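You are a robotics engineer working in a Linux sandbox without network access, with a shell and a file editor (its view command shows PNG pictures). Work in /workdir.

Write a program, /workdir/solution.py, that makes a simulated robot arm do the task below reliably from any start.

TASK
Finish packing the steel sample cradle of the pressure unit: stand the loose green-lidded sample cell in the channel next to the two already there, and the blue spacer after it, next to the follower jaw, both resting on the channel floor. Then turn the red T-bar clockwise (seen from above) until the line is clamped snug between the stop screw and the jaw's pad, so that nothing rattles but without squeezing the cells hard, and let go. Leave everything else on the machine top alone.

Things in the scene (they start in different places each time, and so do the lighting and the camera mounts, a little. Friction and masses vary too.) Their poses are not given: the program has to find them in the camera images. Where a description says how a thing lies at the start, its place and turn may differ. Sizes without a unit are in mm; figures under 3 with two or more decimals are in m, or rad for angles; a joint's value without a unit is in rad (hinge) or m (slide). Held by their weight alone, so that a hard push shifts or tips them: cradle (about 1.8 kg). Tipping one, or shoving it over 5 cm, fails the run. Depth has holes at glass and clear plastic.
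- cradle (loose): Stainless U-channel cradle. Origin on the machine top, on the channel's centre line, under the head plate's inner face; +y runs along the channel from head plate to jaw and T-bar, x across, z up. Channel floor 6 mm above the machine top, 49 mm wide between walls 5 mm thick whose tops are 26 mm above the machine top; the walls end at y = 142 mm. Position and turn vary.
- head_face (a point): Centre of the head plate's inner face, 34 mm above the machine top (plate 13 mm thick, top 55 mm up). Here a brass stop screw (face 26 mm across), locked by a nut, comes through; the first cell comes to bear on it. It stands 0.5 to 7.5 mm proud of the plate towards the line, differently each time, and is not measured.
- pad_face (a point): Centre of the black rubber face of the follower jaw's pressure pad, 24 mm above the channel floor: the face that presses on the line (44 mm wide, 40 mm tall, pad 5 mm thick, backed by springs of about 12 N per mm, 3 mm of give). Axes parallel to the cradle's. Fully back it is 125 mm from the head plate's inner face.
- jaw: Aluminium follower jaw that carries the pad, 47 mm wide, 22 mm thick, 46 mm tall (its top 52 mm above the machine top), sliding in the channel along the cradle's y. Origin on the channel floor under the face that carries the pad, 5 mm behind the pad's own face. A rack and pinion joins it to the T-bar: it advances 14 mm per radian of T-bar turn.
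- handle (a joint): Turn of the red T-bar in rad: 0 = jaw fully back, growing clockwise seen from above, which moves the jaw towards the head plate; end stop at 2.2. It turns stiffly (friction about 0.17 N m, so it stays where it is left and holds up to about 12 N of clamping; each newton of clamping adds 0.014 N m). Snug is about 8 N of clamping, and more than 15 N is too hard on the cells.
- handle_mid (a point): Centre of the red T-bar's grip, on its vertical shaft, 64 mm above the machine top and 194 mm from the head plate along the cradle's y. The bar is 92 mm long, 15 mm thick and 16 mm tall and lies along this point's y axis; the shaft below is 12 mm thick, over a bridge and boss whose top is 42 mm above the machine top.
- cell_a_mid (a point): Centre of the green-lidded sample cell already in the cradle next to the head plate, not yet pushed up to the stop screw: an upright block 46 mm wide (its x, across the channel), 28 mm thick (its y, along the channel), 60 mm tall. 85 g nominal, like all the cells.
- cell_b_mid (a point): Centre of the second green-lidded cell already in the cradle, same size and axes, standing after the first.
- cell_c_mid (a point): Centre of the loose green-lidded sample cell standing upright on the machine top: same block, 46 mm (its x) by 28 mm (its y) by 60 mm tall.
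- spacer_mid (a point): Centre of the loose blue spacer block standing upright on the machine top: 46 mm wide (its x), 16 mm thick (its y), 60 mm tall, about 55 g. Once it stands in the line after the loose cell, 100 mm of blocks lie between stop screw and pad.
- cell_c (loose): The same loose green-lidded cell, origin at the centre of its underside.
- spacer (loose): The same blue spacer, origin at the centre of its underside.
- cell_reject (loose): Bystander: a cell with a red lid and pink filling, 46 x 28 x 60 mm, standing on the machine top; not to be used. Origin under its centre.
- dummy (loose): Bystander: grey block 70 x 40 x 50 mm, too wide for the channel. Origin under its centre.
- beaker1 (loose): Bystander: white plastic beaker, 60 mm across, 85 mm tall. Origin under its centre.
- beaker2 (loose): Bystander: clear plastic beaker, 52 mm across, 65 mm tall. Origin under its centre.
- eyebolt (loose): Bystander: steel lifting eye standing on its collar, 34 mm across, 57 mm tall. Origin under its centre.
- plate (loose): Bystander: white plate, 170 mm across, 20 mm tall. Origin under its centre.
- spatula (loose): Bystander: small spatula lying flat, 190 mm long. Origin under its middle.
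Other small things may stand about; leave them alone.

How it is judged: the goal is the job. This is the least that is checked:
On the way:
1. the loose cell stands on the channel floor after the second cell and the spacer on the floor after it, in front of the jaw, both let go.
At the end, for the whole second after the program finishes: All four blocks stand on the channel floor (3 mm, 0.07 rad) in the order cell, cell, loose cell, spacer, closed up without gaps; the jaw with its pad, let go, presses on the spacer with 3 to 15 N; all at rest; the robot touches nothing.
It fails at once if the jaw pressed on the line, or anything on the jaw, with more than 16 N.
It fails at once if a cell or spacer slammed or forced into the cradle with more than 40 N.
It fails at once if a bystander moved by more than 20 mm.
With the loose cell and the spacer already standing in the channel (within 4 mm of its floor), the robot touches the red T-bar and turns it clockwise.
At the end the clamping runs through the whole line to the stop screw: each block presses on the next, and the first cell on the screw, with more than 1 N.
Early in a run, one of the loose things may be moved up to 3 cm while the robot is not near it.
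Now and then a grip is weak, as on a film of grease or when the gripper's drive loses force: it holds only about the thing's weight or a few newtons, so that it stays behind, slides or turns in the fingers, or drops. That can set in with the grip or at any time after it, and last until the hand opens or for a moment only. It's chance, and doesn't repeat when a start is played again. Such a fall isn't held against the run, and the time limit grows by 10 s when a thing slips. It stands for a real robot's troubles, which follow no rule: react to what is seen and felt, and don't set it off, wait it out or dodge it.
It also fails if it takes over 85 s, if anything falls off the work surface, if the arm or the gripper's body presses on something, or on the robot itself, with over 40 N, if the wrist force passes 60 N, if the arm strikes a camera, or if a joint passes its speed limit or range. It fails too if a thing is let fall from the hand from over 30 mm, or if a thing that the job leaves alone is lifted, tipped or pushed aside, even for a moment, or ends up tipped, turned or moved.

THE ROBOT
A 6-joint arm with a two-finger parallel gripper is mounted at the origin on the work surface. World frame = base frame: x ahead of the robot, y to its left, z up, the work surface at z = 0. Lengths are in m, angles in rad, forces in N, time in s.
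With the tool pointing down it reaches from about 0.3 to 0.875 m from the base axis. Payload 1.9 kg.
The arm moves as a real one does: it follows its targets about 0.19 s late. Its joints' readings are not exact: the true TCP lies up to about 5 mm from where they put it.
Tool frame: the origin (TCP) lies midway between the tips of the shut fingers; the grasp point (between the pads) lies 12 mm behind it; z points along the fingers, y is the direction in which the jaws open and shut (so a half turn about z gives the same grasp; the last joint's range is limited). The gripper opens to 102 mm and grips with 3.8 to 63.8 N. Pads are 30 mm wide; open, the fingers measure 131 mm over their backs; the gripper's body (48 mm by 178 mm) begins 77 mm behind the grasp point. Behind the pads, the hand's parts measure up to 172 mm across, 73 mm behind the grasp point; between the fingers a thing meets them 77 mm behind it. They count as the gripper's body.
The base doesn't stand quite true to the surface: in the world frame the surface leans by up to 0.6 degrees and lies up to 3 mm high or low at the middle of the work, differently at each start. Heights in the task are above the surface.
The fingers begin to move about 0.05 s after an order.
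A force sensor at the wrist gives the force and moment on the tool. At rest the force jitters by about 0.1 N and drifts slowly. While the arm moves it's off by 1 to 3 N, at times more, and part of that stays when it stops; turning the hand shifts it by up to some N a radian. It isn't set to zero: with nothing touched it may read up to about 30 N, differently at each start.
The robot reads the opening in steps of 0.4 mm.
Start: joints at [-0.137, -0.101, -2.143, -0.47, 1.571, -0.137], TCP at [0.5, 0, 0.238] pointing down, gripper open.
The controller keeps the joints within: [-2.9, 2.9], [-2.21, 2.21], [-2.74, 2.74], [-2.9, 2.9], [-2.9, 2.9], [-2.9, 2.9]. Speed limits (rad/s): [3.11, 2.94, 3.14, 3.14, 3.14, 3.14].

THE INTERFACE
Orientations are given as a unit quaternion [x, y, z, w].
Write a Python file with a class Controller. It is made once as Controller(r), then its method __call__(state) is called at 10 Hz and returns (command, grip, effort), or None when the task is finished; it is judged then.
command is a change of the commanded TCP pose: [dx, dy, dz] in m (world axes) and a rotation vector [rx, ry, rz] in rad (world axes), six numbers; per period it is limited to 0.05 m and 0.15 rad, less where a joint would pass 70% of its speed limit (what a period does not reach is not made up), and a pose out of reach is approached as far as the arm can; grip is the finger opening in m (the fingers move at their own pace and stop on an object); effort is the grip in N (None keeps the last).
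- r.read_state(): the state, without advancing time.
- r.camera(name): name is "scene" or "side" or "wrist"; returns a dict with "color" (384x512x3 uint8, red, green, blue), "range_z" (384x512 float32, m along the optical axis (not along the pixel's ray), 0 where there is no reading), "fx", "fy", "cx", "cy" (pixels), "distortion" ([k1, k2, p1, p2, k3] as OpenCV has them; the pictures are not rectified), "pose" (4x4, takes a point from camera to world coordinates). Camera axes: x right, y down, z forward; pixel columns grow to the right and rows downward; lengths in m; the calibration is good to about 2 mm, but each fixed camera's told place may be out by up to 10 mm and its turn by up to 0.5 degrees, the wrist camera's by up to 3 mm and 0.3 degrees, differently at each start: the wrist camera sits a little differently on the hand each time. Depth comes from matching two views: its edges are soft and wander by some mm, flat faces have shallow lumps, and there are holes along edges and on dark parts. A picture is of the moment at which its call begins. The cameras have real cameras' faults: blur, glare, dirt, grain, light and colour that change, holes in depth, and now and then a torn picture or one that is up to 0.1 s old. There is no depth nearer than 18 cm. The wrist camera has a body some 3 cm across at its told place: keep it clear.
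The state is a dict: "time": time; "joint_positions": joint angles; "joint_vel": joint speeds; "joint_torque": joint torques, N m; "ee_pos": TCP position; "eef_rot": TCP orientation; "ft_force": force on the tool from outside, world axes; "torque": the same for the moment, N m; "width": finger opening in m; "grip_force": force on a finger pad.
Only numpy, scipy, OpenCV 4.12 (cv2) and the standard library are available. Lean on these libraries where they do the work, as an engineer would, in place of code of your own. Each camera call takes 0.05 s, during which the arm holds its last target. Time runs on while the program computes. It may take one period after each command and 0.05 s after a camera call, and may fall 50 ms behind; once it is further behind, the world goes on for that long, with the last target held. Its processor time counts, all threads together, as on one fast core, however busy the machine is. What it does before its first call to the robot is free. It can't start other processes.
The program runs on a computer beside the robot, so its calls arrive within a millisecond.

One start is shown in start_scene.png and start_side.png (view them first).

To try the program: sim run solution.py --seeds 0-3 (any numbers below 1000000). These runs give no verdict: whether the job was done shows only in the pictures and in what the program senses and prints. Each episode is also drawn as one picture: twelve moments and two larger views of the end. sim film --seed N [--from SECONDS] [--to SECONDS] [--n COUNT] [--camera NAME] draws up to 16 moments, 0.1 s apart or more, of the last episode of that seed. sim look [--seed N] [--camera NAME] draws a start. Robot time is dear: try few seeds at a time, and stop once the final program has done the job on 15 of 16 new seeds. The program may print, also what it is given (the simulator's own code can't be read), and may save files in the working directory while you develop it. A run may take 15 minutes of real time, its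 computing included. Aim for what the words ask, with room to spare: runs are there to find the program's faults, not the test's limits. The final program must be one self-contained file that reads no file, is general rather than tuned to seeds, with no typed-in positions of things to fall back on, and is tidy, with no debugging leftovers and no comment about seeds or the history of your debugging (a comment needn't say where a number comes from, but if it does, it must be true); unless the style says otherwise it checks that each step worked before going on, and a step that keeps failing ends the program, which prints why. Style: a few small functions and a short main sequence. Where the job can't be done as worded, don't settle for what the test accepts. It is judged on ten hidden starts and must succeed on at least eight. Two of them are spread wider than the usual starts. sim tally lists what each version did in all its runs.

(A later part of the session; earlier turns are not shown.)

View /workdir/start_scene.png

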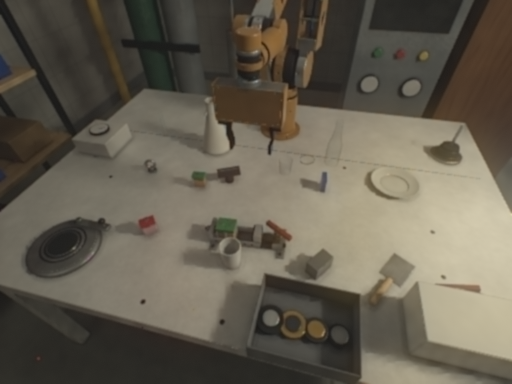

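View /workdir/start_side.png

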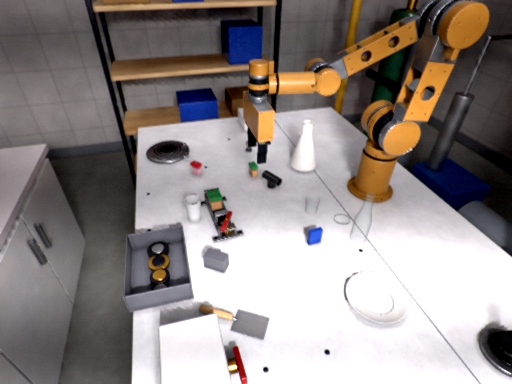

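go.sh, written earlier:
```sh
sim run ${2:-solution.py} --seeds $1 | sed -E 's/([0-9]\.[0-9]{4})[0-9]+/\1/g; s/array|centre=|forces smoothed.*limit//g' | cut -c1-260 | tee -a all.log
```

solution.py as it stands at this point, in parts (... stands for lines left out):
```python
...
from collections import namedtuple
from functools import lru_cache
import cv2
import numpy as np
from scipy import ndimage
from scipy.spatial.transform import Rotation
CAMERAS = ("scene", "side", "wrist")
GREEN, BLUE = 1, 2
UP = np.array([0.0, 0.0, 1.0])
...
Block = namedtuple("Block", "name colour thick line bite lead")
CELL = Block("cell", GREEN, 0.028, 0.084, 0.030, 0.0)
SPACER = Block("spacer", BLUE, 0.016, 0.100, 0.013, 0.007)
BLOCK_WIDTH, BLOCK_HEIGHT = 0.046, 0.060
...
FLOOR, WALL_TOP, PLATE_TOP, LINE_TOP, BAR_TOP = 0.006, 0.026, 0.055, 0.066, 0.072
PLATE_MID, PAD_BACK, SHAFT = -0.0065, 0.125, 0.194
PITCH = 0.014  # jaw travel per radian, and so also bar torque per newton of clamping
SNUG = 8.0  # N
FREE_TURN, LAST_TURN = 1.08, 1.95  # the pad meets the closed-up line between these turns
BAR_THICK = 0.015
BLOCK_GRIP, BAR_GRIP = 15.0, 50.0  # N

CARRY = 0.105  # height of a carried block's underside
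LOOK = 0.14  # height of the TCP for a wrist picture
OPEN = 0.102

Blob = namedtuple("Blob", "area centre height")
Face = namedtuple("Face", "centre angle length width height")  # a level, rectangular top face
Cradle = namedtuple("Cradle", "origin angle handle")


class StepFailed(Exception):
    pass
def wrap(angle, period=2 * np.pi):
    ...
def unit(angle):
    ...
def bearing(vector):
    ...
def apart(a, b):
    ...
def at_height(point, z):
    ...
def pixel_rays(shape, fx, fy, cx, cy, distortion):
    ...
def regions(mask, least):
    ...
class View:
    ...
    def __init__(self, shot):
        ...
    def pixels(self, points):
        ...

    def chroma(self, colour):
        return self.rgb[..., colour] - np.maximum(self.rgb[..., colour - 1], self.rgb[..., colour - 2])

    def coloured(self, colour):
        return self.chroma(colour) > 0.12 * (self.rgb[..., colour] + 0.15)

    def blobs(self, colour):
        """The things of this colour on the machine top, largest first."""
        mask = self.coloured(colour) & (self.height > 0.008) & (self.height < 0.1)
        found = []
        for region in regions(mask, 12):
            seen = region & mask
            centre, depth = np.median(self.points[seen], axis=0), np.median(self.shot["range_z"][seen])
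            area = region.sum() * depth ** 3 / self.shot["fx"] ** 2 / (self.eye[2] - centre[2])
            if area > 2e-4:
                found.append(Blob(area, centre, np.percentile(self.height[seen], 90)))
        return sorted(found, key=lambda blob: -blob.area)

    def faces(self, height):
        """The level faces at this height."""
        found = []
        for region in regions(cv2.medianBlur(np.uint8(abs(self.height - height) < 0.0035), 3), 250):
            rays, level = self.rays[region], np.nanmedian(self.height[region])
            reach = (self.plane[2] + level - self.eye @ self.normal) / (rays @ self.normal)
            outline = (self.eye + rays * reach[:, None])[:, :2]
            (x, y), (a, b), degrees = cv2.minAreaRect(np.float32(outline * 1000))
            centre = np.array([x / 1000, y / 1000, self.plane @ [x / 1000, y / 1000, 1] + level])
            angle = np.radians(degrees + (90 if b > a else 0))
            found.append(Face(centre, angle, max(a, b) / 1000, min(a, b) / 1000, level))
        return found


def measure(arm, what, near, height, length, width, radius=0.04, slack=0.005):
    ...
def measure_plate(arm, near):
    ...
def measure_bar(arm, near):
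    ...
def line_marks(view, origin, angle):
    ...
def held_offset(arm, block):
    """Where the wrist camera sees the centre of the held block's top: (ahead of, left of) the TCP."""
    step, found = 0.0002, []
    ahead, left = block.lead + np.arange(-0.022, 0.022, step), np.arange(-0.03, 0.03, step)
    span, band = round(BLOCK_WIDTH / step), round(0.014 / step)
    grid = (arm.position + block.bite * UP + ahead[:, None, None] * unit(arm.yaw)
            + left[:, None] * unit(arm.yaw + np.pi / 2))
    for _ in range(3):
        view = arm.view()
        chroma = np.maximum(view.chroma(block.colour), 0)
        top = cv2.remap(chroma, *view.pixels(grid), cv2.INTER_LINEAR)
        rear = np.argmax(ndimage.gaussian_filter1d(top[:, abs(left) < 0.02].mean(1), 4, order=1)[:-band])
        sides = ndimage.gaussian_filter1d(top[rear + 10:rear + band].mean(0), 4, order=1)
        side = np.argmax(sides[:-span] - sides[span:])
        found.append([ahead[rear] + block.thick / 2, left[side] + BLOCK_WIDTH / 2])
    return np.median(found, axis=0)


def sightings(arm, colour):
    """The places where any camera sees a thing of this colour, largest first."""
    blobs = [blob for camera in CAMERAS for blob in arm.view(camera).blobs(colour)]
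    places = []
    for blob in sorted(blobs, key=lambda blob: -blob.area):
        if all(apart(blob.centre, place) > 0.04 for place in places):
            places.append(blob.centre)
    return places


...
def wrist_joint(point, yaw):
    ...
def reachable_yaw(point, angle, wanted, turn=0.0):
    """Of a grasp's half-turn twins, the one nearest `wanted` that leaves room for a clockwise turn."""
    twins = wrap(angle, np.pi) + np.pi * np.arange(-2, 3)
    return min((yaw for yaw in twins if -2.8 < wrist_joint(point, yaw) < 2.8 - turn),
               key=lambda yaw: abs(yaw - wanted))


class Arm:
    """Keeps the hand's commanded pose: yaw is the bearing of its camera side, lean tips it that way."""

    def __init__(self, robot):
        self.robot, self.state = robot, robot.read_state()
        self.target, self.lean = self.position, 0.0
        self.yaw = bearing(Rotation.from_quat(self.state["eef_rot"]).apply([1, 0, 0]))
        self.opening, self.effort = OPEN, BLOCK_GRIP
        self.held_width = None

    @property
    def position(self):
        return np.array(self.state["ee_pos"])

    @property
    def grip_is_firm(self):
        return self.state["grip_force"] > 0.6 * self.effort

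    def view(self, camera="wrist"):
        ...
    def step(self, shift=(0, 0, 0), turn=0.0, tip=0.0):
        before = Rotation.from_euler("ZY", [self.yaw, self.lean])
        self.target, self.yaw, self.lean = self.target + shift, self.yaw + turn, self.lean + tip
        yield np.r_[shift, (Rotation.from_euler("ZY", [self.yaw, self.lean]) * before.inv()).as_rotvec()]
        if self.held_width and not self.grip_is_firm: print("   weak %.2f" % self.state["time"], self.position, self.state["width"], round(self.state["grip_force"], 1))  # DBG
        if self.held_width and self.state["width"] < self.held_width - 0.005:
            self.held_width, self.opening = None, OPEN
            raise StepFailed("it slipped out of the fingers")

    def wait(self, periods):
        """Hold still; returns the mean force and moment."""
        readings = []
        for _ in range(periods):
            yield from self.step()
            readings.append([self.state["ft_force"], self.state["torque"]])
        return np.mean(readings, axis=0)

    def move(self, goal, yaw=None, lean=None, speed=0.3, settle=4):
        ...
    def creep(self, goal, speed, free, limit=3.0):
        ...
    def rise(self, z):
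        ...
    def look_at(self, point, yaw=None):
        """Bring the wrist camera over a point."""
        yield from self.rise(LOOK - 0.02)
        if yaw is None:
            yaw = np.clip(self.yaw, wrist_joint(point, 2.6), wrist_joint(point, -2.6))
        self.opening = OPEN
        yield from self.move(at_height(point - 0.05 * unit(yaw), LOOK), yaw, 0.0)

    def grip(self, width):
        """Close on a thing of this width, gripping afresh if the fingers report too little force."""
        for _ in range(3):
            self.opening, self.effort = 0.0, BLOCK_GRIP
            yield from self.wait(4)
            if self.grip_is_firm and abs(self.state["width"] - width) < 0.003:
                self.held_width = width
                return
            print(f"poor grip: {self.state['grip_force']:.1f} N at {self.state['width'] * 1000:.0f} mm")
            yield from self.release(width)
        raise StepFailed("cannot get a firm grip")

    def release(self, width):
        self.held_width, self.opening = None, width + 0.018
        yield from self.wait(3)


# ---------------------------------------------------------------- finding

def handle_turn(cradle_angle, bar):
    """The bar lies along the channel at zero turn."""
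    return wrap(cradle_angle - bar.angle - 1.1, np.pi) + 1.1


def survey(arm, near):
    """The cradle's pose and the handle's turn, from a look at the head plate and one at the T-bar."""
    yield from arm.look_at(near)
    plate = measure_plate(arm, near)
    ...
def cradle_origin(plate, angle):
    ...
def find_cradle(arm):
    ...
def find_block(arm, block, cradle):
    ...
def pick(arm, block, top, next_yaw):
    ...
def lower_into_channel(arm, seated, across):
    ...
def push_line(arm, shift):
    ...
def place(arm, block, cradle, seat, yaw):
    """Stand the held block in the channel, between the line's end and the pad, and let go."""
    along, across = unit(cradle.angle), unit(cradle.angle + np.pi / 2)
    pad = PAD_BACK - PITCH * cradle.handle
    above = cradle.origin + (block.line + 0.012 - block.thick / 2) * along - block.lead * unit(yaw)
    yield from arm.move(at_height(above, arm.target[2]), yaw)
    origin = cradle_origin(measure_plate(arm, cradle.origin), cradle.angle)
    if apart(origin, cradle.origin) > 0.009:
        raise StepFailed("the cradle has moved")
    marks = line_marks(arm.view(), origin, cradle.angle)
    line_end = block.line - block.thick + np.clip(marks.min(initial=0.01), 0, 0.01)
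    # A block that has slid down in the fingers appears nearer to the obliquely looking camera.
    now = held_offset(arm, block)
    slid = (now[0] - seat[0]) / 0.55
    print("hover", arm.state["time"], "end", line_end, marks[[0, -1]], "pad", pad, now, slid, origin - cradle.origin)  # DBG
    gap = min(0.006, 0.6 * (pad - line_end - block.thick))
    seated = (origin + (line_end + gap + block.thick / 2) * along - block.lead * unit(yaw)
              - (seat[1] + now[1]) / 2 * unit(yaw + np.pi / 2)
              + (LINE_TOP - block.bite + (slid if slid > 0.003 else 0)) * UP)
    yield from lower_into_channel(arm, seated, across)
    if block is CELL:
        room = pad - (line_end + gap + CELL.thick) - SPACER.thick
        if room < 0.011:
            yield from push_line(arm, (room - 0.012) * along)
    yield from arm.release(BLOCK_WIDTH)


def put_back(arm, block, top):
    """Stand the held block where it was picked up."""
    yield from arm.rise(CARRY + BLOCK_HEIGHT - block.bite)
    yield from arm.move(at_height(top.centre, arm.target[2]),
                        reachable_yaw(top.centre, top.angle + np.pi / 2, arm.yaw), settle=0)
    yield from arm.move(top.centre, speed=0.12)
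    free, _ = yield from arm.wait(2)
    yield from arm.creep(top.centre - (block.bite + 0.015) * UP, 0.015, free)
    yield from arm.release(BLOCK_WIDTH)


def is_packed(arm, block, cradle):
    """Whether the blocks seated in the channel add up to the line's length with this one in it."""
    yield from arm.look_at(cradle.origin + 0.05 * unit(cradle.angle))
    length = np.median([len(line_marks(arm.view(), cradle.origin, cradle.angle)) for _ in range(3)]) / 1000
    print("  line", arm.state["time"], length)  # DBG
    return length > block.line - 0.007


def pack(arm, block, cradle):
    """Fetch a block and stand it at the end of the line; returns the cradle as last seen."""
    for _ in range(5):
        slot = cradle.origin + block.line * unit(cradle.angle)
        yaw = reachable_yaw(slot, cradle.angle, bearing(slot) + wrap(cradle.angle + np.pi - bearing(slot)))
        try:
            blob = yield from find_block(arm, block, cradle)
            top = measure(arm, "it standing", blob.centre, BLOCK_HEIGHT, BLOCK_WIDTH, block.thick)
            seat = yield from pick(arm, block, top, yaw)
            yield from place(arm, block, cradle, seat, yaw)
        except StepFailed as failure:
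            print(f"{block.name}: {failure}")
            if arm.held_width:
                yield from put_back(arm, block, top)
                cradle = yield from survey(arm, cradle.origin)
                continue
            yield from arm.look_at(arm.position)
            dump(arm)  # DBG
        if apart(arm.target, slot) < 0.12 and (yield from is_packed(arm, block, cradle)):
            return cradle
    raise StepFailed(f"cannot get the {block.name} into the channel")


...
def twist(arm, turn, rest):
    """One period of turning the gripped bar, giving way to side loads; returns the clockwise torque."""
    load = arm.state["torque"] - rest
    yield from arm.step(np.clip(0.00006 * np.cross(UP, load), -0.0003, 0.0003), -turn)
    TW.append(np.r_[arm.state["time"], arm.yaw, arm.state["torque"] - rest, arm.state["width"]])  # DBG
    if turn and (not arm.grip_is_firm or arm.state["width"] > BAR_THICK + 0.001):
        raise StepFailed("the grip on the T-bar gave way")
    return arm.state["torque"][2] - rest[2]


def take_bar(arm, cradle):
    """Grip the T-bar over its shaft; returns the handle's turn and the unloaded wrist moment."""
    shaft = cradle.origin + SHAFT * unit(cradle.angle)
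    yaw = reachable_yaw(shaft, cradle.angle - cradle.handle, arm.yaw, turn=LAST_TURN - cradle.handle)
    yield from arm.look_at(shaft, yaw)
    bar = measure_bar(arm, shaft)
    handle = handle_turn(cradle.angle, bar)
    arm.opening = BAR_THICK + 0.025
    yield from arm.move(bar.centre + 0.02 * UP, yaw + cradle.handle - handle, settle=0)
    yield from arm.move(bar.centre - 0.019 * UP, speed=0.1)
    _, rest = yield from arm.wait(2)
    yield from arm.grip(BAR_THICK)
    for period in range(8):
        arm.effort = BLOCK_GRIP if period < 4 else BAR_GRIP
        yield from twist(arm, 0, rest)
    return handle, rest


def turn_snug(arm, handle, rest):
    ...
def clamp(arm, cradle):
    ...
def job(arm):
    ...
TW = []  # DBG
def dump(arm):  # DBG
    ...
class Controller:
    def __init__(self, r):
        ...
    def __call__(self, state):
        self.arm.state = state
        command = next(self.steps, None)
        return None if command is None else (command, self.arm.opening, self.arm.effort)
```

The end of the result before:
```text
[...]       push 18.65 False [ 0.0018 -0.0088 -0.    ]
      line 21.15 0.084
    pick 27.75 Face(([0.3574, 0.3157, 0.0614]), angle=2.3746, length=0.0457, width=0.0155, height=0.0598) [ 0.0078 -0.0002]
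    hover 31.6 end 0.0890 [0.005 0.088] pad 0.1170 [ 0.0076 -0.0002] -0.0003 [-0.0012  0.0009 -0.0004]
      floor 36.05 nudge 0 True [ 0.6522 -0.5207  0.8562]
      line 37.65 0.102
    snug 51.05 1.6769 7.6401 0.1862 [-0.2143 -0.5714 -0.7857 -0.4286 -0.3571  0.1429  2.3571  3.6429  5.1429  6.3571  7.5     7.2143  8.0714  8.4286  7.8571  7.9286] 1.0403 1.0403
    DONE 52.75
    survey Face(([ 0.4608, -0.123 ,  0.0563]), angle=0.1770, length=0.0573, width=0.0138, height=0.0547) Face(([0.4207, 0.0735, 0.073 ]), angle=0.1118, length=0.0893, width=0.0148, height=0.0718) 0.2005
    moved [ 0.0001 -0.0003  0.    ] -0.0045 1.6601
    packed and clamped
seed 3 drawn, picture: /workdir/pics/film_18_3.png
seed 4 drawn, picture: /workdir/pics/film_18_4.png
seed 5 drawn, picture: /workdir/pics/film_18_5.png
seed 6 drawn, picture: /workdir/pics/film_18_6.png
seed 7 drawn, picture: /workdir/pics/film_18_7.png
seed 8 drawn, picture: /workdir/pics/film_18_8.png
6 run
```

```bash
cd /workdir; python3 - <<'E'
s=open('solution.py').read()
s=s.replace('''        command = next(self.steps, None)
''','''        command = next(self.steps, None)
        self.log = getattr(self, "log", []) + [(state, self.arm.target, self.arm.yaw, self.arm.effort, self.arm.held_width)]  # DBG
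        if command is None: import pickle; n = "/workdir/d/l%d.pk" % (abs(state["torque"][0]) * 1e7 % 1e5); print("log", n); pickle.dump(self.log, open(n, "wb"))  # DBG
''')
open('solution.py','w').write(s)
E
bash go.sh 5-7 | grep -v -e survey -e pick -e line -e push
cat > pl.py <<'E'
import sys,glob,os,pickle,cv2,numpy as np
from scipy.spatial.transform import Rotation as R
def plot(x,Y,t):
    im=np.full((330,660,3),255,np.uint8);Y=np.array(Y).reshape(len(x),-1);lo,hi=Y.min(),Y.max()
    for k in range(Y.shape[1]):
        p=np.int32(np.c_[10+640*(x-x.min())/np.ptp(x),320-290*(Y[:,k]-lo)/(hi-lo+1e-9)]);cv2.polylines(im,[p],False,[(0,0,200),(0,150,0),(200,0,0)][k],1,cv2.LINE_AA)
    cv2.putText(im,'%s y %.2f..%.2f x %.2f..%.2f'%(t,lo,hi,x.min(),x.max()),(5,18),0,.55,(0,0,0));cv2.rectangle(im,(0,0),(659,329),(0,0,0));return im
rows=[]
for f in (sys.argv[1:] or sorted(glob.glob('d/l*.pk'),key=os.path.getmtime)[-3:]):
    L=pickle.load(open(f,'rb'));t=np.array([l[0]['time'] for l in L]);T=np.array([l[0]['torque'] for l in L]);F=np.array([l[0]['ft_force'] for l in L])
    yaw=np.unwrap([R.from_quat(l[0]['eef_rot']).as_euler('ZYX')[0] for l in L]);k=np.array([l[3]>40 and l[4] is not None for l in L])
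    rows.append(np.hstack([plot(t,F-F[0],f+' F'),plot(t,T[:,2],'Tz'),plot(-yaw[k],T[k,2],'Tz/turn')]))
cv2.imwrite('m.png',np.vstack(rows))
E
python3 pl.py
```

View /workdir/m.png

```text
seed 5: ran (54.5 s)
  peaks (): {'wrist_N': 9.69, 'joint_speed': 0.43}
  printed:
    hover 10.6 end 0.064 [0.008 0.064] pad 0.1181 [ 0.0002 -0.0018] -0.0010 [-0.0055 -0.0003 -0.    ]
      floor 14.9 nudge 0 True [0.0338 0.0061 1.6862]
    hover 27.25 end 0.0870 [0.003 0.088] pad 0.1181 [ 0.0082 -0.002 ] -0.0025 [-0.0056  0.0002 -0.0002]
      floor 31.5 nudge 0 True [ 0.3233 -0.056   2.1184]
    snug 48.6 1.7785 8.1012 -0.3648 [6.2857 6.2857 6.5714 6.5    6.7143 7.0714 7.2143 7.5714 7.7143 7.6429 7.6429 8.0714 8.1429 8.0714 8.7857 8.8571] 0.6506 1.0516
    DONE 50.3
    moved [-0.0011 -0.0014  0.    ] -0.0130 1.7128
    packed and clamped
    log /workdir/d/l12141.pk
seed 6: ran (53.95 s)
  peaks (): {'wrist_N': 9.23, 'joint_speed': 0.43}
  printed:
    hover 11.5 end 0.064 [0.008 0.063] pad 0.1204 [ 0.0016 -0.0018] -0.0018 [-0.0027  0.0014 -0.0001]
      floor 15.85 nudge 0 True [ 0.4289 -0.0372  0.9758]
    hover 27.1 end 0.092 [0.008 0.091] pad 0.1204 [ 0.0078 -0.0022] -0.0025 [-0.0028  0.0017 -0.0002]
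      floor 31.45 nudge 0 True [0.4444 0.1057 0.9625]
    snug 48.05 1.7320 7.8981 -0.5446 [-0.9286 -1.6429 -0.7857  0.0714  2.4286  3.6429  4.9286  5.5714  6.5     6.5714  7.2143  7.5714  8.2857  7.9286  8.4286  8.5   ] 1.3100 1.3100
    DONE 49.75
    moved [-0.0003 -0.0007  0.0001] -0.0102 1.7181
    packed and clamped
    log /workdir/d/l6531.pk
seed 7: ran (51.65 s)
  peaks (): {'wrist_N': 10.67, 'joint_speed': 0.5}
  printed:
    hover 11.8 end 0.064 [0.008 0.063] pad 0.1203 [ 0.0004 -0.0006] -0.0021 [-0.0007 -0.0001 -0.0003]
      floor 15.95 nudge 0 True [0.3091 0.1064 2.1679]
    hover 26.8 end 0.0910 [0.007 0.09 ] pad 0.1203 [ 0.0088 -0.    ] 0.0003 [-0.001   0.0004 -0.0004]
      floor 30.95 nudge 0 True [0.5364 0.0316 2.4724]
    snug 45.75 1.5633 7.6773 0.0394 [ 0.1429 -0.2857 -0.6429 -0.5714 -0.4286 -0.6429  0.6429  2.0714  4.      6.0714  7.0714  7.5714  7.7857  7.7857  8.5714  8.4286] 0.9479 0.9479
    DONE 47.45
    moved [ 0.0002 -0.     -0.    ] -0.0025 1.5464
    packed and clamped
    log /workdir/d/l45001.pk
seed 5 drawn, picture: /workdir/pics/film_21_5.png
seed 6 drawn, picture: /workdir/pics/film_21_6.png
seed 7 drawn, picture: /workdir/pics/film_21_7.png
3 run
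```

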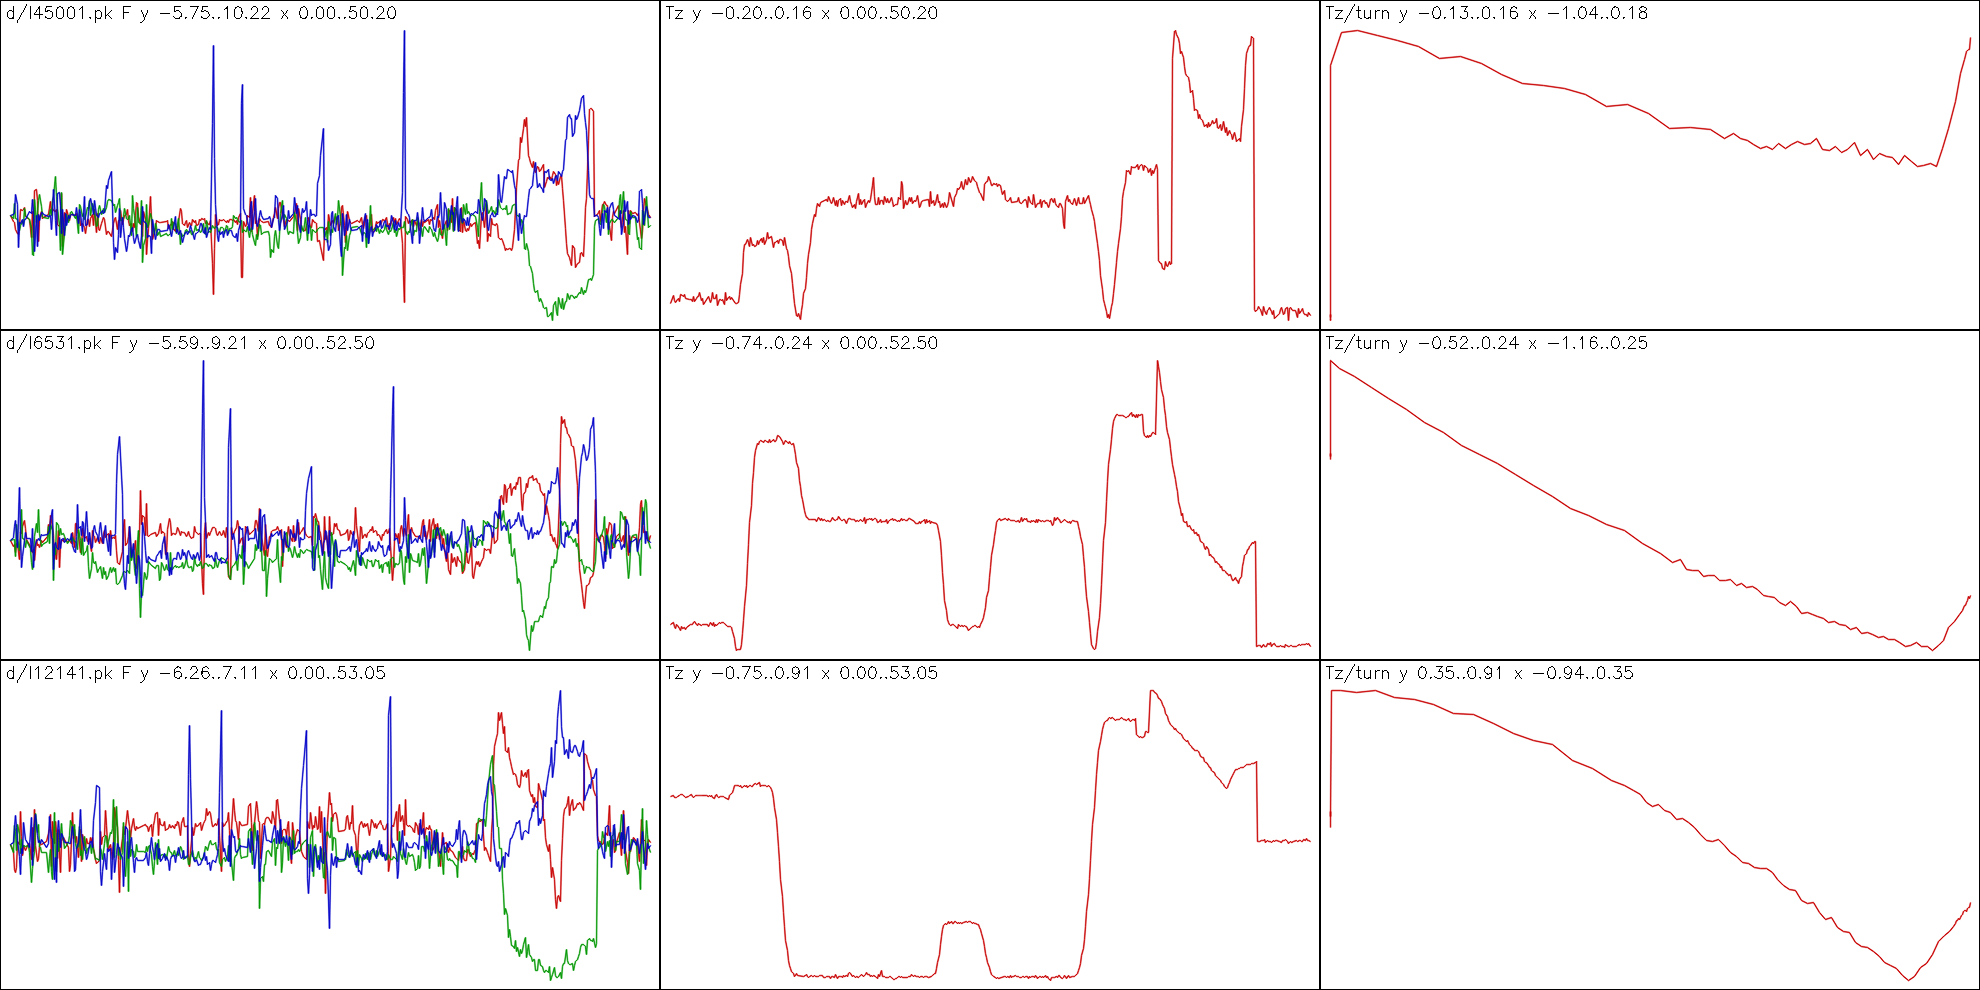

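```bash
cd /workdir; cat > b.py <<'E'
exec(open('pl.py').read().split('rows=[]')[0])
rows=[]
for f in sorted(glob.glob('d/l*.pk')):
    L=pickle.load(open(f,'rb'));T=np.array([l[0]['torque'] for l in L]);F=np.array([l[0]['ft_force'] for l in L])
    yaw=np.unwrap([R.from_quat(l[0]['eef_rot']).as_euler('ZYX')[0] for l in L]);z=np.array([l[0]['ee_pos'][2] for l in L]);g=np.array([l[3]>40 and l[4] is not None for l in L])
    k=(z>.09)&(np.arange(len(z))<np.argmax(g))
    for nm,A in dict(sin=np.c_[np.ones(len(z)),np.sin(yaw),np.cos(yaw)],sin2=np.c_[np.ones(len(z)),np.sin(yaw),np.cos(yaw),np.sin(2*yaw),np.cos(2*yaw)],p8=np.vander(yaw,9)).items():
        c=np.linalg.lstsq(A[k],T[k],rcond=None)[0];print(f,nm,(T-A@c)[k].std(0).round(4))
    rows.append(np.hstack([plot(yaw[k],T[k]-T[0],'T'),plot(yaw[k],F[k]-F[0],'F'),plot(-yaw[g],(T-A@c)[g,2],'Tz')]))
cv2.imwrite('m.png',np.vstack(rows))
E
python3 b.py
```

View /workdir/m.png

```text
d/l12141.pk sin [0.0292 0.0197 0.006 ]
d/l12141.pk sin2 [0.0284 0.0195 0.0059]
d/l12141.pk p8 [0.0277 0.0192 0.0058]
d/l45001.pk sin [0.0298 0.0141 0.0041]
d/l45001.pk sin2 [0.0296 0.0139 0.0041]
d/l45001.pk p8 [0.0292 0.0138 0.004 ]
d/l6531.pk sin [0.0268 0.0253 0.0056]
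d/l6531.pk sin2 [0.0266 0.0246 0.0055]
d/l6531.pk p8 [0.0264 0.0241 0.0054]
```

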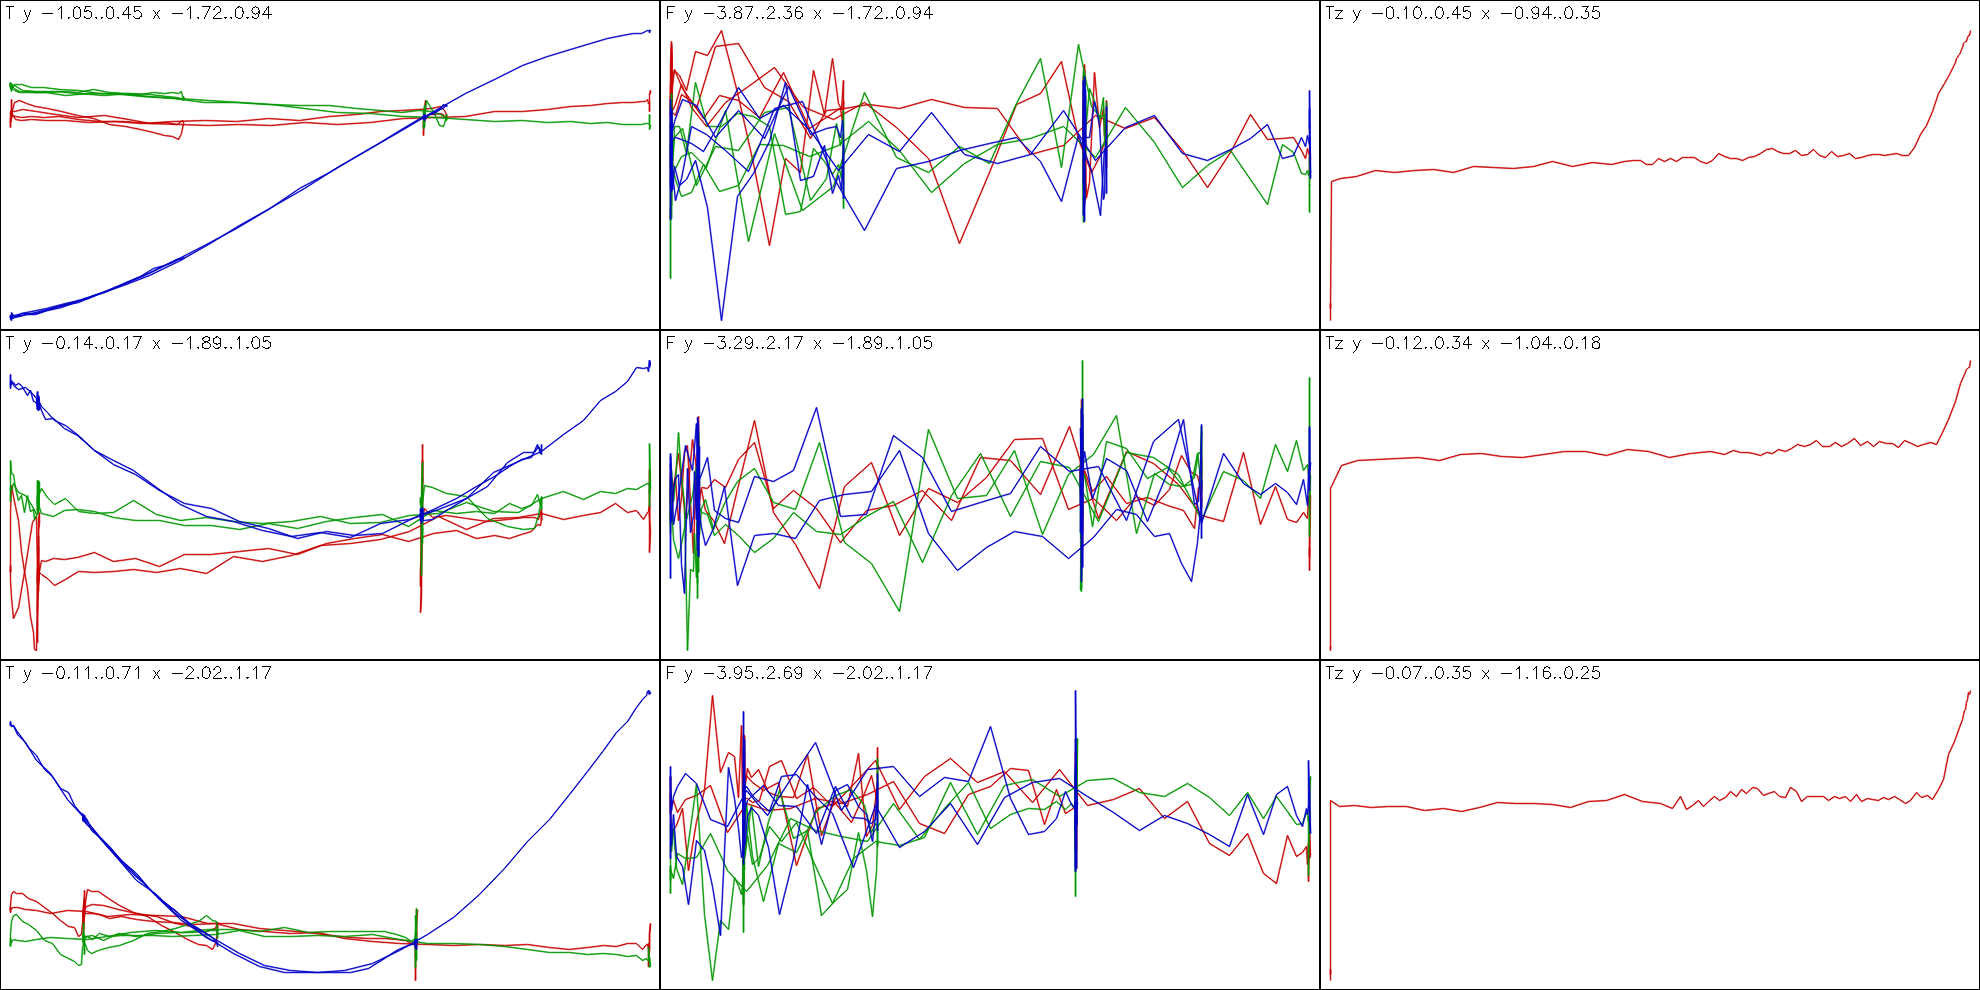

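```bash
cd /workdir; python3 - <<'E'
s=open('solution.py').read()
def rep(a,b):
    global s
    assert s.count(a)==1,(s.count(a),a)
    s=s.replace(a,b)
# moment bias
rep('''        self.target, self.lean = self.position, 0.0
        self.yaw = bearing(Rotation.from_quat(self.state["eef_rot"]).apply([1, 0, 0]))
''','''        self.target, self.yaw, self.lean = self.position, bearing(self.heading), 0.0
''')
rep('''        self.held_width = None

''','''        self.held_width = None
        self.unloaded = []  # (heading, wrist moment) while the hand is clear of everything

''')
rep('''    @property
    def grip_is_firm''','''    @property
    def heading(self):
        """(cos, sin, 1) of the measured yaw."""
        return at_height(Rotation.from_quat(self.state["eef_rot"]).apply([1, 0, 0]), 1.0)

    @property
    def moment(self):
        """The wrist moment less the sensor's offset, which is fitted as a sinusoid of the yaw."""
        headings, moments = np.swapaxes(self.unloaded, 0, 1)
        return self.state["torque"] - self.heading @ np.linalg.lstsq(headings, moments, rcond=None)[0]

    @property
    def grip_is_firm''')
rep('''        if self.held_width and self.state["width"]''','''        if self.position[2] > CARRY and abs(self.lean) < 0.01:
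            self.unloaded.append((self.heading, self.state["torque"]))
        if self.held_width and self.state["width"]''')
rep('''    load = arm.state["torque"] - rest
    yield from arm.step(np.clip(0.00006 * np.cross(UP, load), -0.0003, 0.0003), -turn)
    TW.append(np.r_[arm.state["time"], arm.yaw, arm.state["torque"] - rest,''','''    yield from arm.step(np.clip(0.00008 * np.cross(UP, arm.moment), -0.0003, 0.0003), -turn)
    TW.append(np.r_[arm.state["time"], arm.yaw, arm.moment,''')
rep('arm.state["torque"][2] - rest[2]','arm.moment[2]')
rep('''    _, rest = yield from arm.wait(2)
''','')
rep(" and the unloaded wrist moment","")
s=s.replace(", rest","")
rep('''        """Hold still; returns the mean force and moment."""''','''        """Hold still; returns the mean wrist force."""''')
rep('readings.append([self.state["ft_force"], self.state["torque"]])','readings.append(self.state["ft_force"])')
s=s.replace("free, _ =","free =")
# held offset uses the pose at the time of each picture
rep('''    grid = (arm.position + block.bite * UP + ahead[:, None, None] * unit(arm.yaw)
            + left[:, None] * unit(arm.yaw + np.pi / 2))
    for _ in range(3):
        view = arm.view()
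''','''    grid = block.bite * UP + ahead[:, None, None] * unit(arm.yaw) + left[:, None] * unit(arm.yaw + np.pi / 2)
    for _ in range(3):
        tcp, view = arm.robot.read_state()["ee_pos"], arm.view()
''')
rep("view.pixels(grid)","view.pixels(tcp + grid)")
# outlines
rep('"area centre height")','"area centre outline")')
rep('''            if area > 2e-4:
                found.append(Blob(area, centre, np.percentile(self.height[seen], 90)))''','''            if area > 1.3e-4:
                top = np.percentile(self.height[seen], 85)
                upper = self.points[seen & (self.height > top - 0.015)]
                found.append(Blob(area, centre, self.rectangle(upper, top)))''')
a=s.index("            outline = (self.eye"); b=s.index("        return found\n")
s=s[:a]+"            found.append(self.rectangle(self.eye + rays * reach[:, None], level))\n"+s[b:]
rep('''    def blobs(self''','''    def rectangle(self, points, height):
        (x, y), (a, b), degrees = cv2.minAreaRect(np.float32(points[:, :2] * 1000))
        centre = np.array([x / 1000, y / 1000, self.plane @ [x / 1000, y / 1000, 1] + height])
        return Face(centre, np.radians(degrees + 90 * (b > a)), max(a, b) / 1000, min(a, b) / 1000, height)

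    def blobs(self''')
rep('''def sightings(''','''def clearest_spot(arm):
    """The point within easy reach that has the most bare machine top around it."""
    views = [arm.view(camera) for camera in CAMERAS]
    bare = np.concatenate([view.points[abs(view.height) < 0.006] for view in views])
    edges = np.arange(-0.955, 0.96, 0.01)
    seen = np.histogram2d(bare[:, 0], bare[:, 1], edges)[0] > 0
    room = ndimage.distance_transform_edt(ndimage.binary_closing(seen))
    x, y = np.meshgrid(edges[:-1] + 0.005, edges[:-1] + 0.005, indexing="ij")
    best = np.argmax(room * (abs(np.hypot(x, y) - 0.56) < 0.08) * (abs(y) < 0.7 * x))
    return np.array([x.flat[best], y.flat[best], views[-1].plane @ [x.flat[best], y.flat[best], 1]])


def sightings(''')
rep('''    def grip(self, width):''','''    def grip(self, width, slack=0.003):''')
rep('''- width) < 0.003:
                self.held_width = width''','''- width) < slack:
                self.held_width = self.state["width"]''')
rep('''    def release(self, width):
        self.held_width, self.opening = None, width + 0.018
        yield from self.wait(3)
''','''    def release(self, width):
        self.held_width, self.opening = None, width + 0.018
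        yield from self.wait(3)

    def set_down(self, expected, margin=0.008):
        """Lower the held thing until it touches, which is expected with the TCP at a point; let go."""
        yield from self.move(expected + margin * UP, speed=0.15, settle=2)
        free = yield from self.wait(2)
        yield from self.creep(expected - margin * UP, 0.015, free)
        yield from self.release(self.held_width)
''')
rep('''    above = cradle.origin + (block.line + 0.012 - block.thick / 2) * along - block.lead * unit(yaw)
''','''    in_hand = block.lead * unit(yaw) + seat[1] * unit(yaw + np.pi / 2)
    above = cradle.origin + (block.line + 0.012 - block.thick / 2) * along - in_hand
''')
rep('''    seated = (origin + (line_end + gap + block.thick / 2) * along - block.lead * unit(yaw)
              - (seat[1] + now[1]) / 2 * unit(yaw + np.pi / 2)
''','''    seated = (origin + (line_end + gap + block.thick / 2) * along - in_hand
''')
rep("between the line's end and the pad, and let go.","between the line's end and the pad; returns the cradle.")
a=s.index("\n\ndef put_back"); b=s.index("def is_packed")
s=s[:a]+'''    return cradle._replace(origin=origin)


def move_aside(arm, below, margin=0.008):
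    """Set the held block, which reaches so far below the TCP, down in the clear, the hand side-on."""
    yield from arm.rise(CARRY + below)
    spot = clearest_spot(arm)
    yaw = reachable_yaw(spot, bearing(spot) + np.pi / 2, arm.yaw)
    yield from arm.move(at_height(spot, arm.target[2]), yaw, settle=0)
    yield from arm.set_down(spot + below * UP, margin)


def lying_pose(view, block, outline):
    """(centre of the upper side, bearing of the block's top, width) if the block lies flat, else None."""
    if block is SPACER:
        return (outline.centre, outline.angle, outline.width) if outline.length > 0.054 else None
    if outline.width > 0.018:
        return None
    # Only the lid's edge shows; the clear body lies on the side where it hides the machine top.
    sides = []
    for angle in (outline.angle - np.pi / 2, outline.angle + np.pi / 2):
        centre = outline.centre - (BLOCK_HEIGHT - outline.width) / 2 * unit(angle)
        patch = cv2.getRectSubPix(np.float32(view.height < 0.005), (31, 31), np.float64(view.pixels(centre)))
        sides.append((patch.mean(), centre, angle))
    _, centre, angle = min(sides, key=lambda side: side[0])
    return centre, angle, outline.length


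def recover(arm, block, outline):
    """Take a fallen or leaning block to a clear spot and stand it upright there."""
    lying = lying_pose(arm.view(), block, outline)
    centre, angle, width = lying or (outline.centre, outline.angle + np.pi / 2, BLOCK_WIDTH)
    width, tall = sorted((BLOCK_WIDTH, block.thick if lying else BLOCK_HEIGHT), key=lambda s: abs(s - width))
    print("recover", arm.state["time"], outline, lying, width, tall)  # DBG
    bite, yaw = min(0.02, tall - 0.005), reachable_yaw(centre, angle, arm.yaw)
    arm.opening = width + 0.02
    yield from arm.move(at_height(centre, max(CARRY, centre[2] + 0.02)), yaw, settle=1)
    free = yield from arm.wait(1)
    yield from arm.move(centre + 0.015 * UP, speed=0.12, settle=0)
    if (yield from arm.creep(centre - bite * UP, 0.03, free, limit=5.0)):
        yield from arm.move(arm.target + 0.002 * UP, settle=0)
    yield from arm.grip(width, slack=0.006)
    yield from move_aside(arm, tall - bite, 0.008 if lying else 0.015)
    if lying:
        yield from stand_up(arm, width, tall, bite, top_ahead=np.cos(yaw - angle) > 0)


def stand_up(arm, width, tall, bite, top_ahead):
    """Grip the block lying between the fingers with the hand leaning over its top; swing it upright."""
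    first, last = SWING if top_ahead else SWING[::-1]
    ground = arm.target - (tall - bite) * UP
    grasp = ground + 0.008 * np.sign(first) * unit(arm.yaw) + max(0.016, tall / 2) * UP
    yield from arm.move(grasp + 0.004 * UP, settle=0)
    yield from arm.move(arm.target, lean=first, settle=1)
    yield from arm.move(grasp, settle=3)
    yield from arm.grip(width)
    yield from arm.rise(ground[2] + 0.065)
    yield from arm.move(arm.target, lean=last, settle=0)
    yield from arm.set_down(at_height(grasp, ground[2] + BLOCK_HEIGHT / 2 + 0.008))
    print("stood", arm.state["time"], arm.position, ground)  # DBG


'''+s[b:]
rep("OPEN = 0.102\n","OPEN = 0.102\nSWING = np.radians([40, -50])  # leans a quarter turn apart; the lesser is to the camera's side\n")
a=s.index("def pack("); b=s.index("        if apart(arm.target, slot)")
s=s[:a]+'''def find_standing(arm, block, cradle):
    """The top face of a loose block, which is first stood up if it has fallen."""
    for _ in range(3):
        blob = yield from find_block(arm, block, cradle)
        try:
            return measure(arm, "it standing", blob.centre, BLOCK_HEIGHT, BLOCK_WIDTH, block.thick)
        except StepFailed as failure:
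            print(f"{block.name}: {failure}")
            dump(arm)  # DBG
        yield from recover(arm, block, blob.outline)
        yield from arm.look_at(arm.position)
    raise StepFailed("cannot stand it up")


def pack(arm, block, cradle):
    """Fetch a block and stand it at the end of the line; returns the cradle as last seen."""
    for _ in range(5):
        slot = cradle.origin + block.line * unit(cradle.angle)
        yaw = reachable_yaw(slot, cradle.angle, bearing(slot) + wrap(cradle.angle + np.pi - bearing(slot)))
        try:
            top = yield from find_standing(arm, block, cradle)
            seat = yield from pick(arm, block, top, yaw)
            cradle = yield from place(arm, block, cradle, seat, yaw)
        except StepFailed as failure:
            print(f"{block.name}: {failure}")
            print("   at", arm.state["time"], arm.position)  # DBG
            if arm.held_width:
                yield from move_aside(arm, BLOCK_HEIGHT - block.bite, margin=0.025)
                cradle = yield from survey(arm, cradle.origin)
                continue
            yield from arm.look_at(arm.position)
'''+s[b:]
open('solution.py','w').write(s)
E
cat > mkdrop.sh <<'E'
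# test harness: opens the hand once in mid-carry so that the block falls
cp solution.py drop.py; cat >> drop.py <<F
_C=Controller
class Controller(_C):
    n=0;done=False;k=0
    def __call__(s,st):
        o=_C.__call__(s,st);a=s.arm
        if o is None: return o
        if a.held_width and not s.done and abs(a.target[2]-(CARRY+BLOCK_HEIGHT-$1.bite))<1e-4:
            s.n+=1
            if s.n==$2: s.done=True;s.k=3
        if s.k: s.k-=1;return o[0],.052,o[2]
        return o
F
E
bash mkdrop.sh CELL 9; bash go.sh 5-6 drop.py | grep -v survey;bash mkdrop.sh SPACER 9; bash go.sh 9-10 drop.py | grep -v survey
```

```text
seed 5: ran (77.45 s)
  peaks (): {'wrist_N': 13.42, 'joint_speed': 0.43}
  printed:
    pick 7.15 Face(([0.433 , 0.2991, 0.0604]), angle=1.6615, length=0.0452, width=0.0276, height=0.0600) [ 0.0008 -0.0026]
       weak 8.90 [0.4776 0.2377 0.1354] 0.0496 0.0
       weak 9.00 [0.4911 0.2191 0.1356] 0.0516 0.0
       weak 9.10 [0.5056 0.1989 0.1356] 0.0520 0.0
       weak 9.20 [0.5208 0.1775 0.1356] 0.0453 0.0
       weak 9.30 [0.5365 0.1555 0.1356] 0.0195 0.0
    cell: it slipped out of the fingers
       at 9.3 [0.5365 0.1555 0.1356]
    cell: cannot see it standing
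    dump /workdir/d/f25948.pk
    recover 11.25 Face(([0.5599, 0.1848, 0.028 ]), angle=0.9611, length=0.0469, width=0.0146, height=0.0286) (([0.5413, 0.1978, 0.028 ]), -0.6096, 0.0469) 0.046 0.028
    stood 27.0 [ 0.5171 -0.2973  0.0392] [ 0.52   -0.29   -0.0035]
    pick 32.65 Face(([ 0.5142, -0.2996,  0.0554]), angle=2.6328, length=0.0449, width=0.0269, height=0.0601) [ 0.0008 -0.002 ]
    hover 35.3 end 0.064 [0.008 0.064] pad 0.1181 [ 0.0008 -0.0018] 0.0 [-0.0052 -0.0002 -0.    ]
      floor 39.55 nudge 0 True [0.2177 0.0439 1.887 ]
      push 41.45 False [-0.0012 -0.0077 -0.    ]
      line 43.95 0.086
    pick 49.05 Face(([ 0.5386, -0.3551,  0.0551]), angle=0.6239, length=0.0455, width=0.0161, height=0.0601) [ 0.0098 -0.0022]
    hover 52.0 end 0.0870 [0.003 0.089] pad 0.1181 [ 0.009  -0.0022] -0.0014 [-0.0005  0.0003 -0.0002]
      floor 56.25 nudge 0 True [ 0.3069 -0.0621  2.0823]
      line 57.85 0.104
    snug 71.55 1.7175 7.7788 0.2113 [ 0.5714 -0.2857 -0.1429 -0.6429 -0.2143  0.4286 -0.0714  1.0714  2.6429  5.1429  6.2143  7.5714  8.      8.1429  8.0714  8.4286] 1.0185 1.1360
    DONE 73.25
    moved [ 0.005  -0.0015  0.0002] -0.0102 1.7053
    packed and clamped
    log /workdir/d/l89810.pk
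seed 6: ran (85.4 s)
  peaks (): {'wrist_N': 11.99, 'joint_speed': 0.53}
  printed:
    poor grip: 7.2 N at 46 mm
    pick 9.65 Face(([0.4068, 0.2371, 0.0668]), angle=2.6887, length=0.0451, width=0.0276, height=0.0597) [ 0.002  -0.0022]
       weak 11.30 [0.5315 0.1468 0.1348] 0.0496 0.0
       weak 11.40 [0.5626 0.1238 0.1347] 0.0516 0.0
       weak 11.50 [0.5921 0.1017 0.1343] 0.0520 0.0
       weak 11.60 [0.6185 0.0817 0.1338] 0.0453 0.0
       weak 11.70 [0.6402 0.0651 0.1333] 0.0195 0.0
    cell: it slipped out of the fingers
       at 11.7 [0.6402 0.0651 0.1333]
      line 13.5 0.056
    cell: cannot see it standing
    dump /workdir/d/f16062.pk
    recover 15.2 Face(([0.4721, 0.1397, 0.0528]), angle=1.2655, length=0.0276, width=0.0156, height=0.0463) (([0.4932, 0.133 , 0.0528]), 2.8363, 0.0276) 0.028 0.046
    stood 32.15 [ 0.4865 -0.3469  0.0453] [ 0.49   -0.34    0.0068]
    pick 38.9 Face(([ 0.4874, -0.3506,  0.0659]), angle=0.9630, length=0.0451, width=0.0276, height=0.0597) [ 0.0002 -0.0018]
    hover 41.85 end 0.064 [0.008 0.063] pad 0.1204 [-0.0002 -0.0024] -0.0007 [-0.0027  0.0011 -0.    ]
      floor 47.0 nudge 0 False [-0.4617  0.1065 -5.4849]
      push 48.5 False [-0.0005 -0.0055 -0.    ]
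      line 51.0 0.085
    poor grip: 2.9 N at 46 mm
    pick 56.5 Face(([ 0.5023, -0.2211,  0.0656]), angle=0.5833, length=0.0453, width=0.0160, height=0.0598) [ 0.0092 -0.0022]
    hover 59.15 end 0.092 [0.008 0.093] pad 0.1204 [ 0.0088 -0.0024] -0.0007 [-0.      0.0005 -0.0001]
      floor 63.5 nudge 0 True [0.2899 0.1194 0.7082]
      line 65.1 0.103
    snug 79.5 1.7130 7.5385 0.1904 [ 0.2857  0.3571 -0.0714  1.      0.0714  0.1429  0.3571  2.1429  3.7143  5.9286  6.4286  7.7143  7.3571  7.8571  8.      8.2143] 0.3227 1.0923
    DONE 81.2
    moved [ 0.0024 -0.0023  0.0003] -0.0092 1.6899
    packed and clamped
    log /workdir/d/l244.pk
seed 5 drawn, picture: /workdir/pics/film_23_5.png
seed 6 drawn, picture: /workdir/pics/film_23_6.png
2 run
seed 9: ran (83.4 s)
  peaks (): {'wrist_N': 17.7, 'joint_speed': 0.43}
  printed:
    pick 7.25 Face(([0.4414, 0.2961, 0.0606]), angle=1.5690, length=0.0452, width=0.0273, height=0.0598) [ 0.0198 -0.0022]
    hover 10.3 end 0.064 [0.008 0.064] pad 0.1191 [ 0.0006 -0.0022] -0.0349 [-0.0037  0.0005 -0.    ]
      floor 14.75 nudge 0 True [ 0.1797 -0.3422  0.4657]
      push 16.45 False [ 0.0014 -0.0068 -0.    ]
      line 18.85 0.084
    pick 24.15 Face(([ 0.4998, -0.3776,  0.063 ]), angle=1.9873, length=0.0455, width=0.0157, height=0.0599) [ 0.0068 -0.0026]
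       weak 25.90 [ 0.5206 -0.2875  0.1515] 0.0496 0.0
       weak 26.00 [ 0.5249 -0.2626  0.1518] 0.0516 0.0
       weak 26.10 [ 0.5292 -0.2365  0.1519] 0.0520 0.0
       weak 26.20 [ 0.5336 -0.2102  0.1519] 0.0453 0.0
       weak 26.30 [ 0.5377 -0.1845  0.152 ] 0.0195 0.0
    spacer: it slipped out of the fingers
       at 26.3 [ 0.5377 -0.1845  0.152 ]
      line 27.8 0.085
    spacer: cannot see it standing
    dump /workdir/d/f74046.pk
    recover 29.1 Face(([ 0.4589, -0.2102,  0.049 ]), angle=2.4782, length=0.0625, width=0.0166, height=0.0466) (([ 0.4589, -0.2102,  0.049 ]), 2.4782, 0.0166) 0.016 0.046
    stood 45.85 [0.4765 0.3267 0.042 ] [0.48   0.32   0.0015]
    pick 52.5 Face(([0.4743, 0.3275, 0.0604]), angle=2.1620, length=0.0443, width=0.0156, height=0.0597) [ 0.0102 -0.0026]
    hover 56.15 end 0.0900 [0.006 0.09 ] pad 0.1191 [ 0.0104 -0.0022] 0.0003 [-0.0003  0.0005  0.    ]
      floor 61.4 nudge 0 False [-0.0384 -0.2702 -5.1529]
      line 63.0 0.103
    snug 77.5 1.7403 7.7537 0.1927 [-0.1429 -0.2143 -0.1429  0.7143  3.3571  4.7143  5.7857  6.3571  6.7143  6.8571  7.0714  7.7143  7.7857  8.5     8.      8.1429] 0.1618 1.3654
    DONE 79.2
    moved [ 0.0041 -0.0019  0.0001] -0.0129 1.7143
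    packed and clamped
    log /workdir/d/l32605.pk
seed 10: ran (80.9 s)
  peaks (): {'wrist_N': 12.87, 'joint_speed': 0.5}
  printed:
    pick 7.65 Face(([ 0.507 , -0.2105,  0.0607]), angle=1.0944, length=0.0454, width=0.0273, height=0.0598) [0.0016 0.0004]
    hover 10.8 end 0.064 [0.008 0.064] pad 0.1179 [0.0014 0.0006] -0.0003 [ 0.0021 -0.0007  0.0001]
      floor 16.05 nudge 0 False [-0.3376  0.1476 -5.3736]
      push 17.95 False [-0.0019 -0.0079 -0.    ]
      line 20.55 0.083
    pick 24.85 Face(([0.4273, 0.2311, 0.0626]), angle=2.6884, length=0.0454, width=0.0156, height=0.0598) [0.0092 0.001 ]
       weak 26.60 [0.5505 0.1284 0.1517] 0.0496 0.0
       weak 26.70 [0.5725 0.1074 0.1513] 0.0516 0.0
       weak 26.80 [0.5892 0.0913 0.1507] 0.0520 0.0
       weak 26.90 [0.599  0.0816 0.1502] 0.0453 0.0
       weak 27.00 [0.6031 0.0783 0.1509] 0.0195 0.0
    spacer: it slipped out of the fingers
       at 27.0 [0.6031 0.0783 0.1509]
      line 28.7 0.083
    spacer: cannot see it standing
    dump /workdir/d/f29774.pk
    recover 30.2 Face(([0.4614, 0.1158, 0.0188]), angle=0.3925, length=0.0615, width=0.0479, height=0.0167) (([0.4614, 0.1158, 0.0188]), 0.3925, 0.0479) 0.046 0.016
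    stood 47.85 [0.425  0.2335 0.0435] [0.42   0.24   0.0046]
    pick 53.2 Face(([0.4308, 0.2276, 0.0625]), angle=0.5188, length=0.0455, width=0.0157, height=0.0598) [0.008  0.0006]
    hover 55.55 end 0.0900 [0.006 0.088] pad 0.1179 [0.0074 0.0008] -0.0010 [-0.0001  0.0006 -0.0001]
      floor 60.2 nudge 0 True [ 0.1601  0.1359 -0.9674]
      line 61.8 0.101
    snug 75.0 1.6341 7.5225 0.1949 [-0.2857  0.     -0.0714  0.0714  1.9286  2.7143  4.3571  5.8571  6.5714  7.2143  6.8571  7.1429  7.8571  7.9286  8.      8.2857] 0.4518 1.0528
    DONE 76.7
    moved [-0.0011  0.0006  0.0001] 0.0043 1.6354
    packed and clamped
    log /workdir/d/l86214.pk
seed 9 drawn, picture: /workdir/pics/film_25_9.png
seed 10 drawn, picture: /workdir/pics/film_25_10.png
2 run
```

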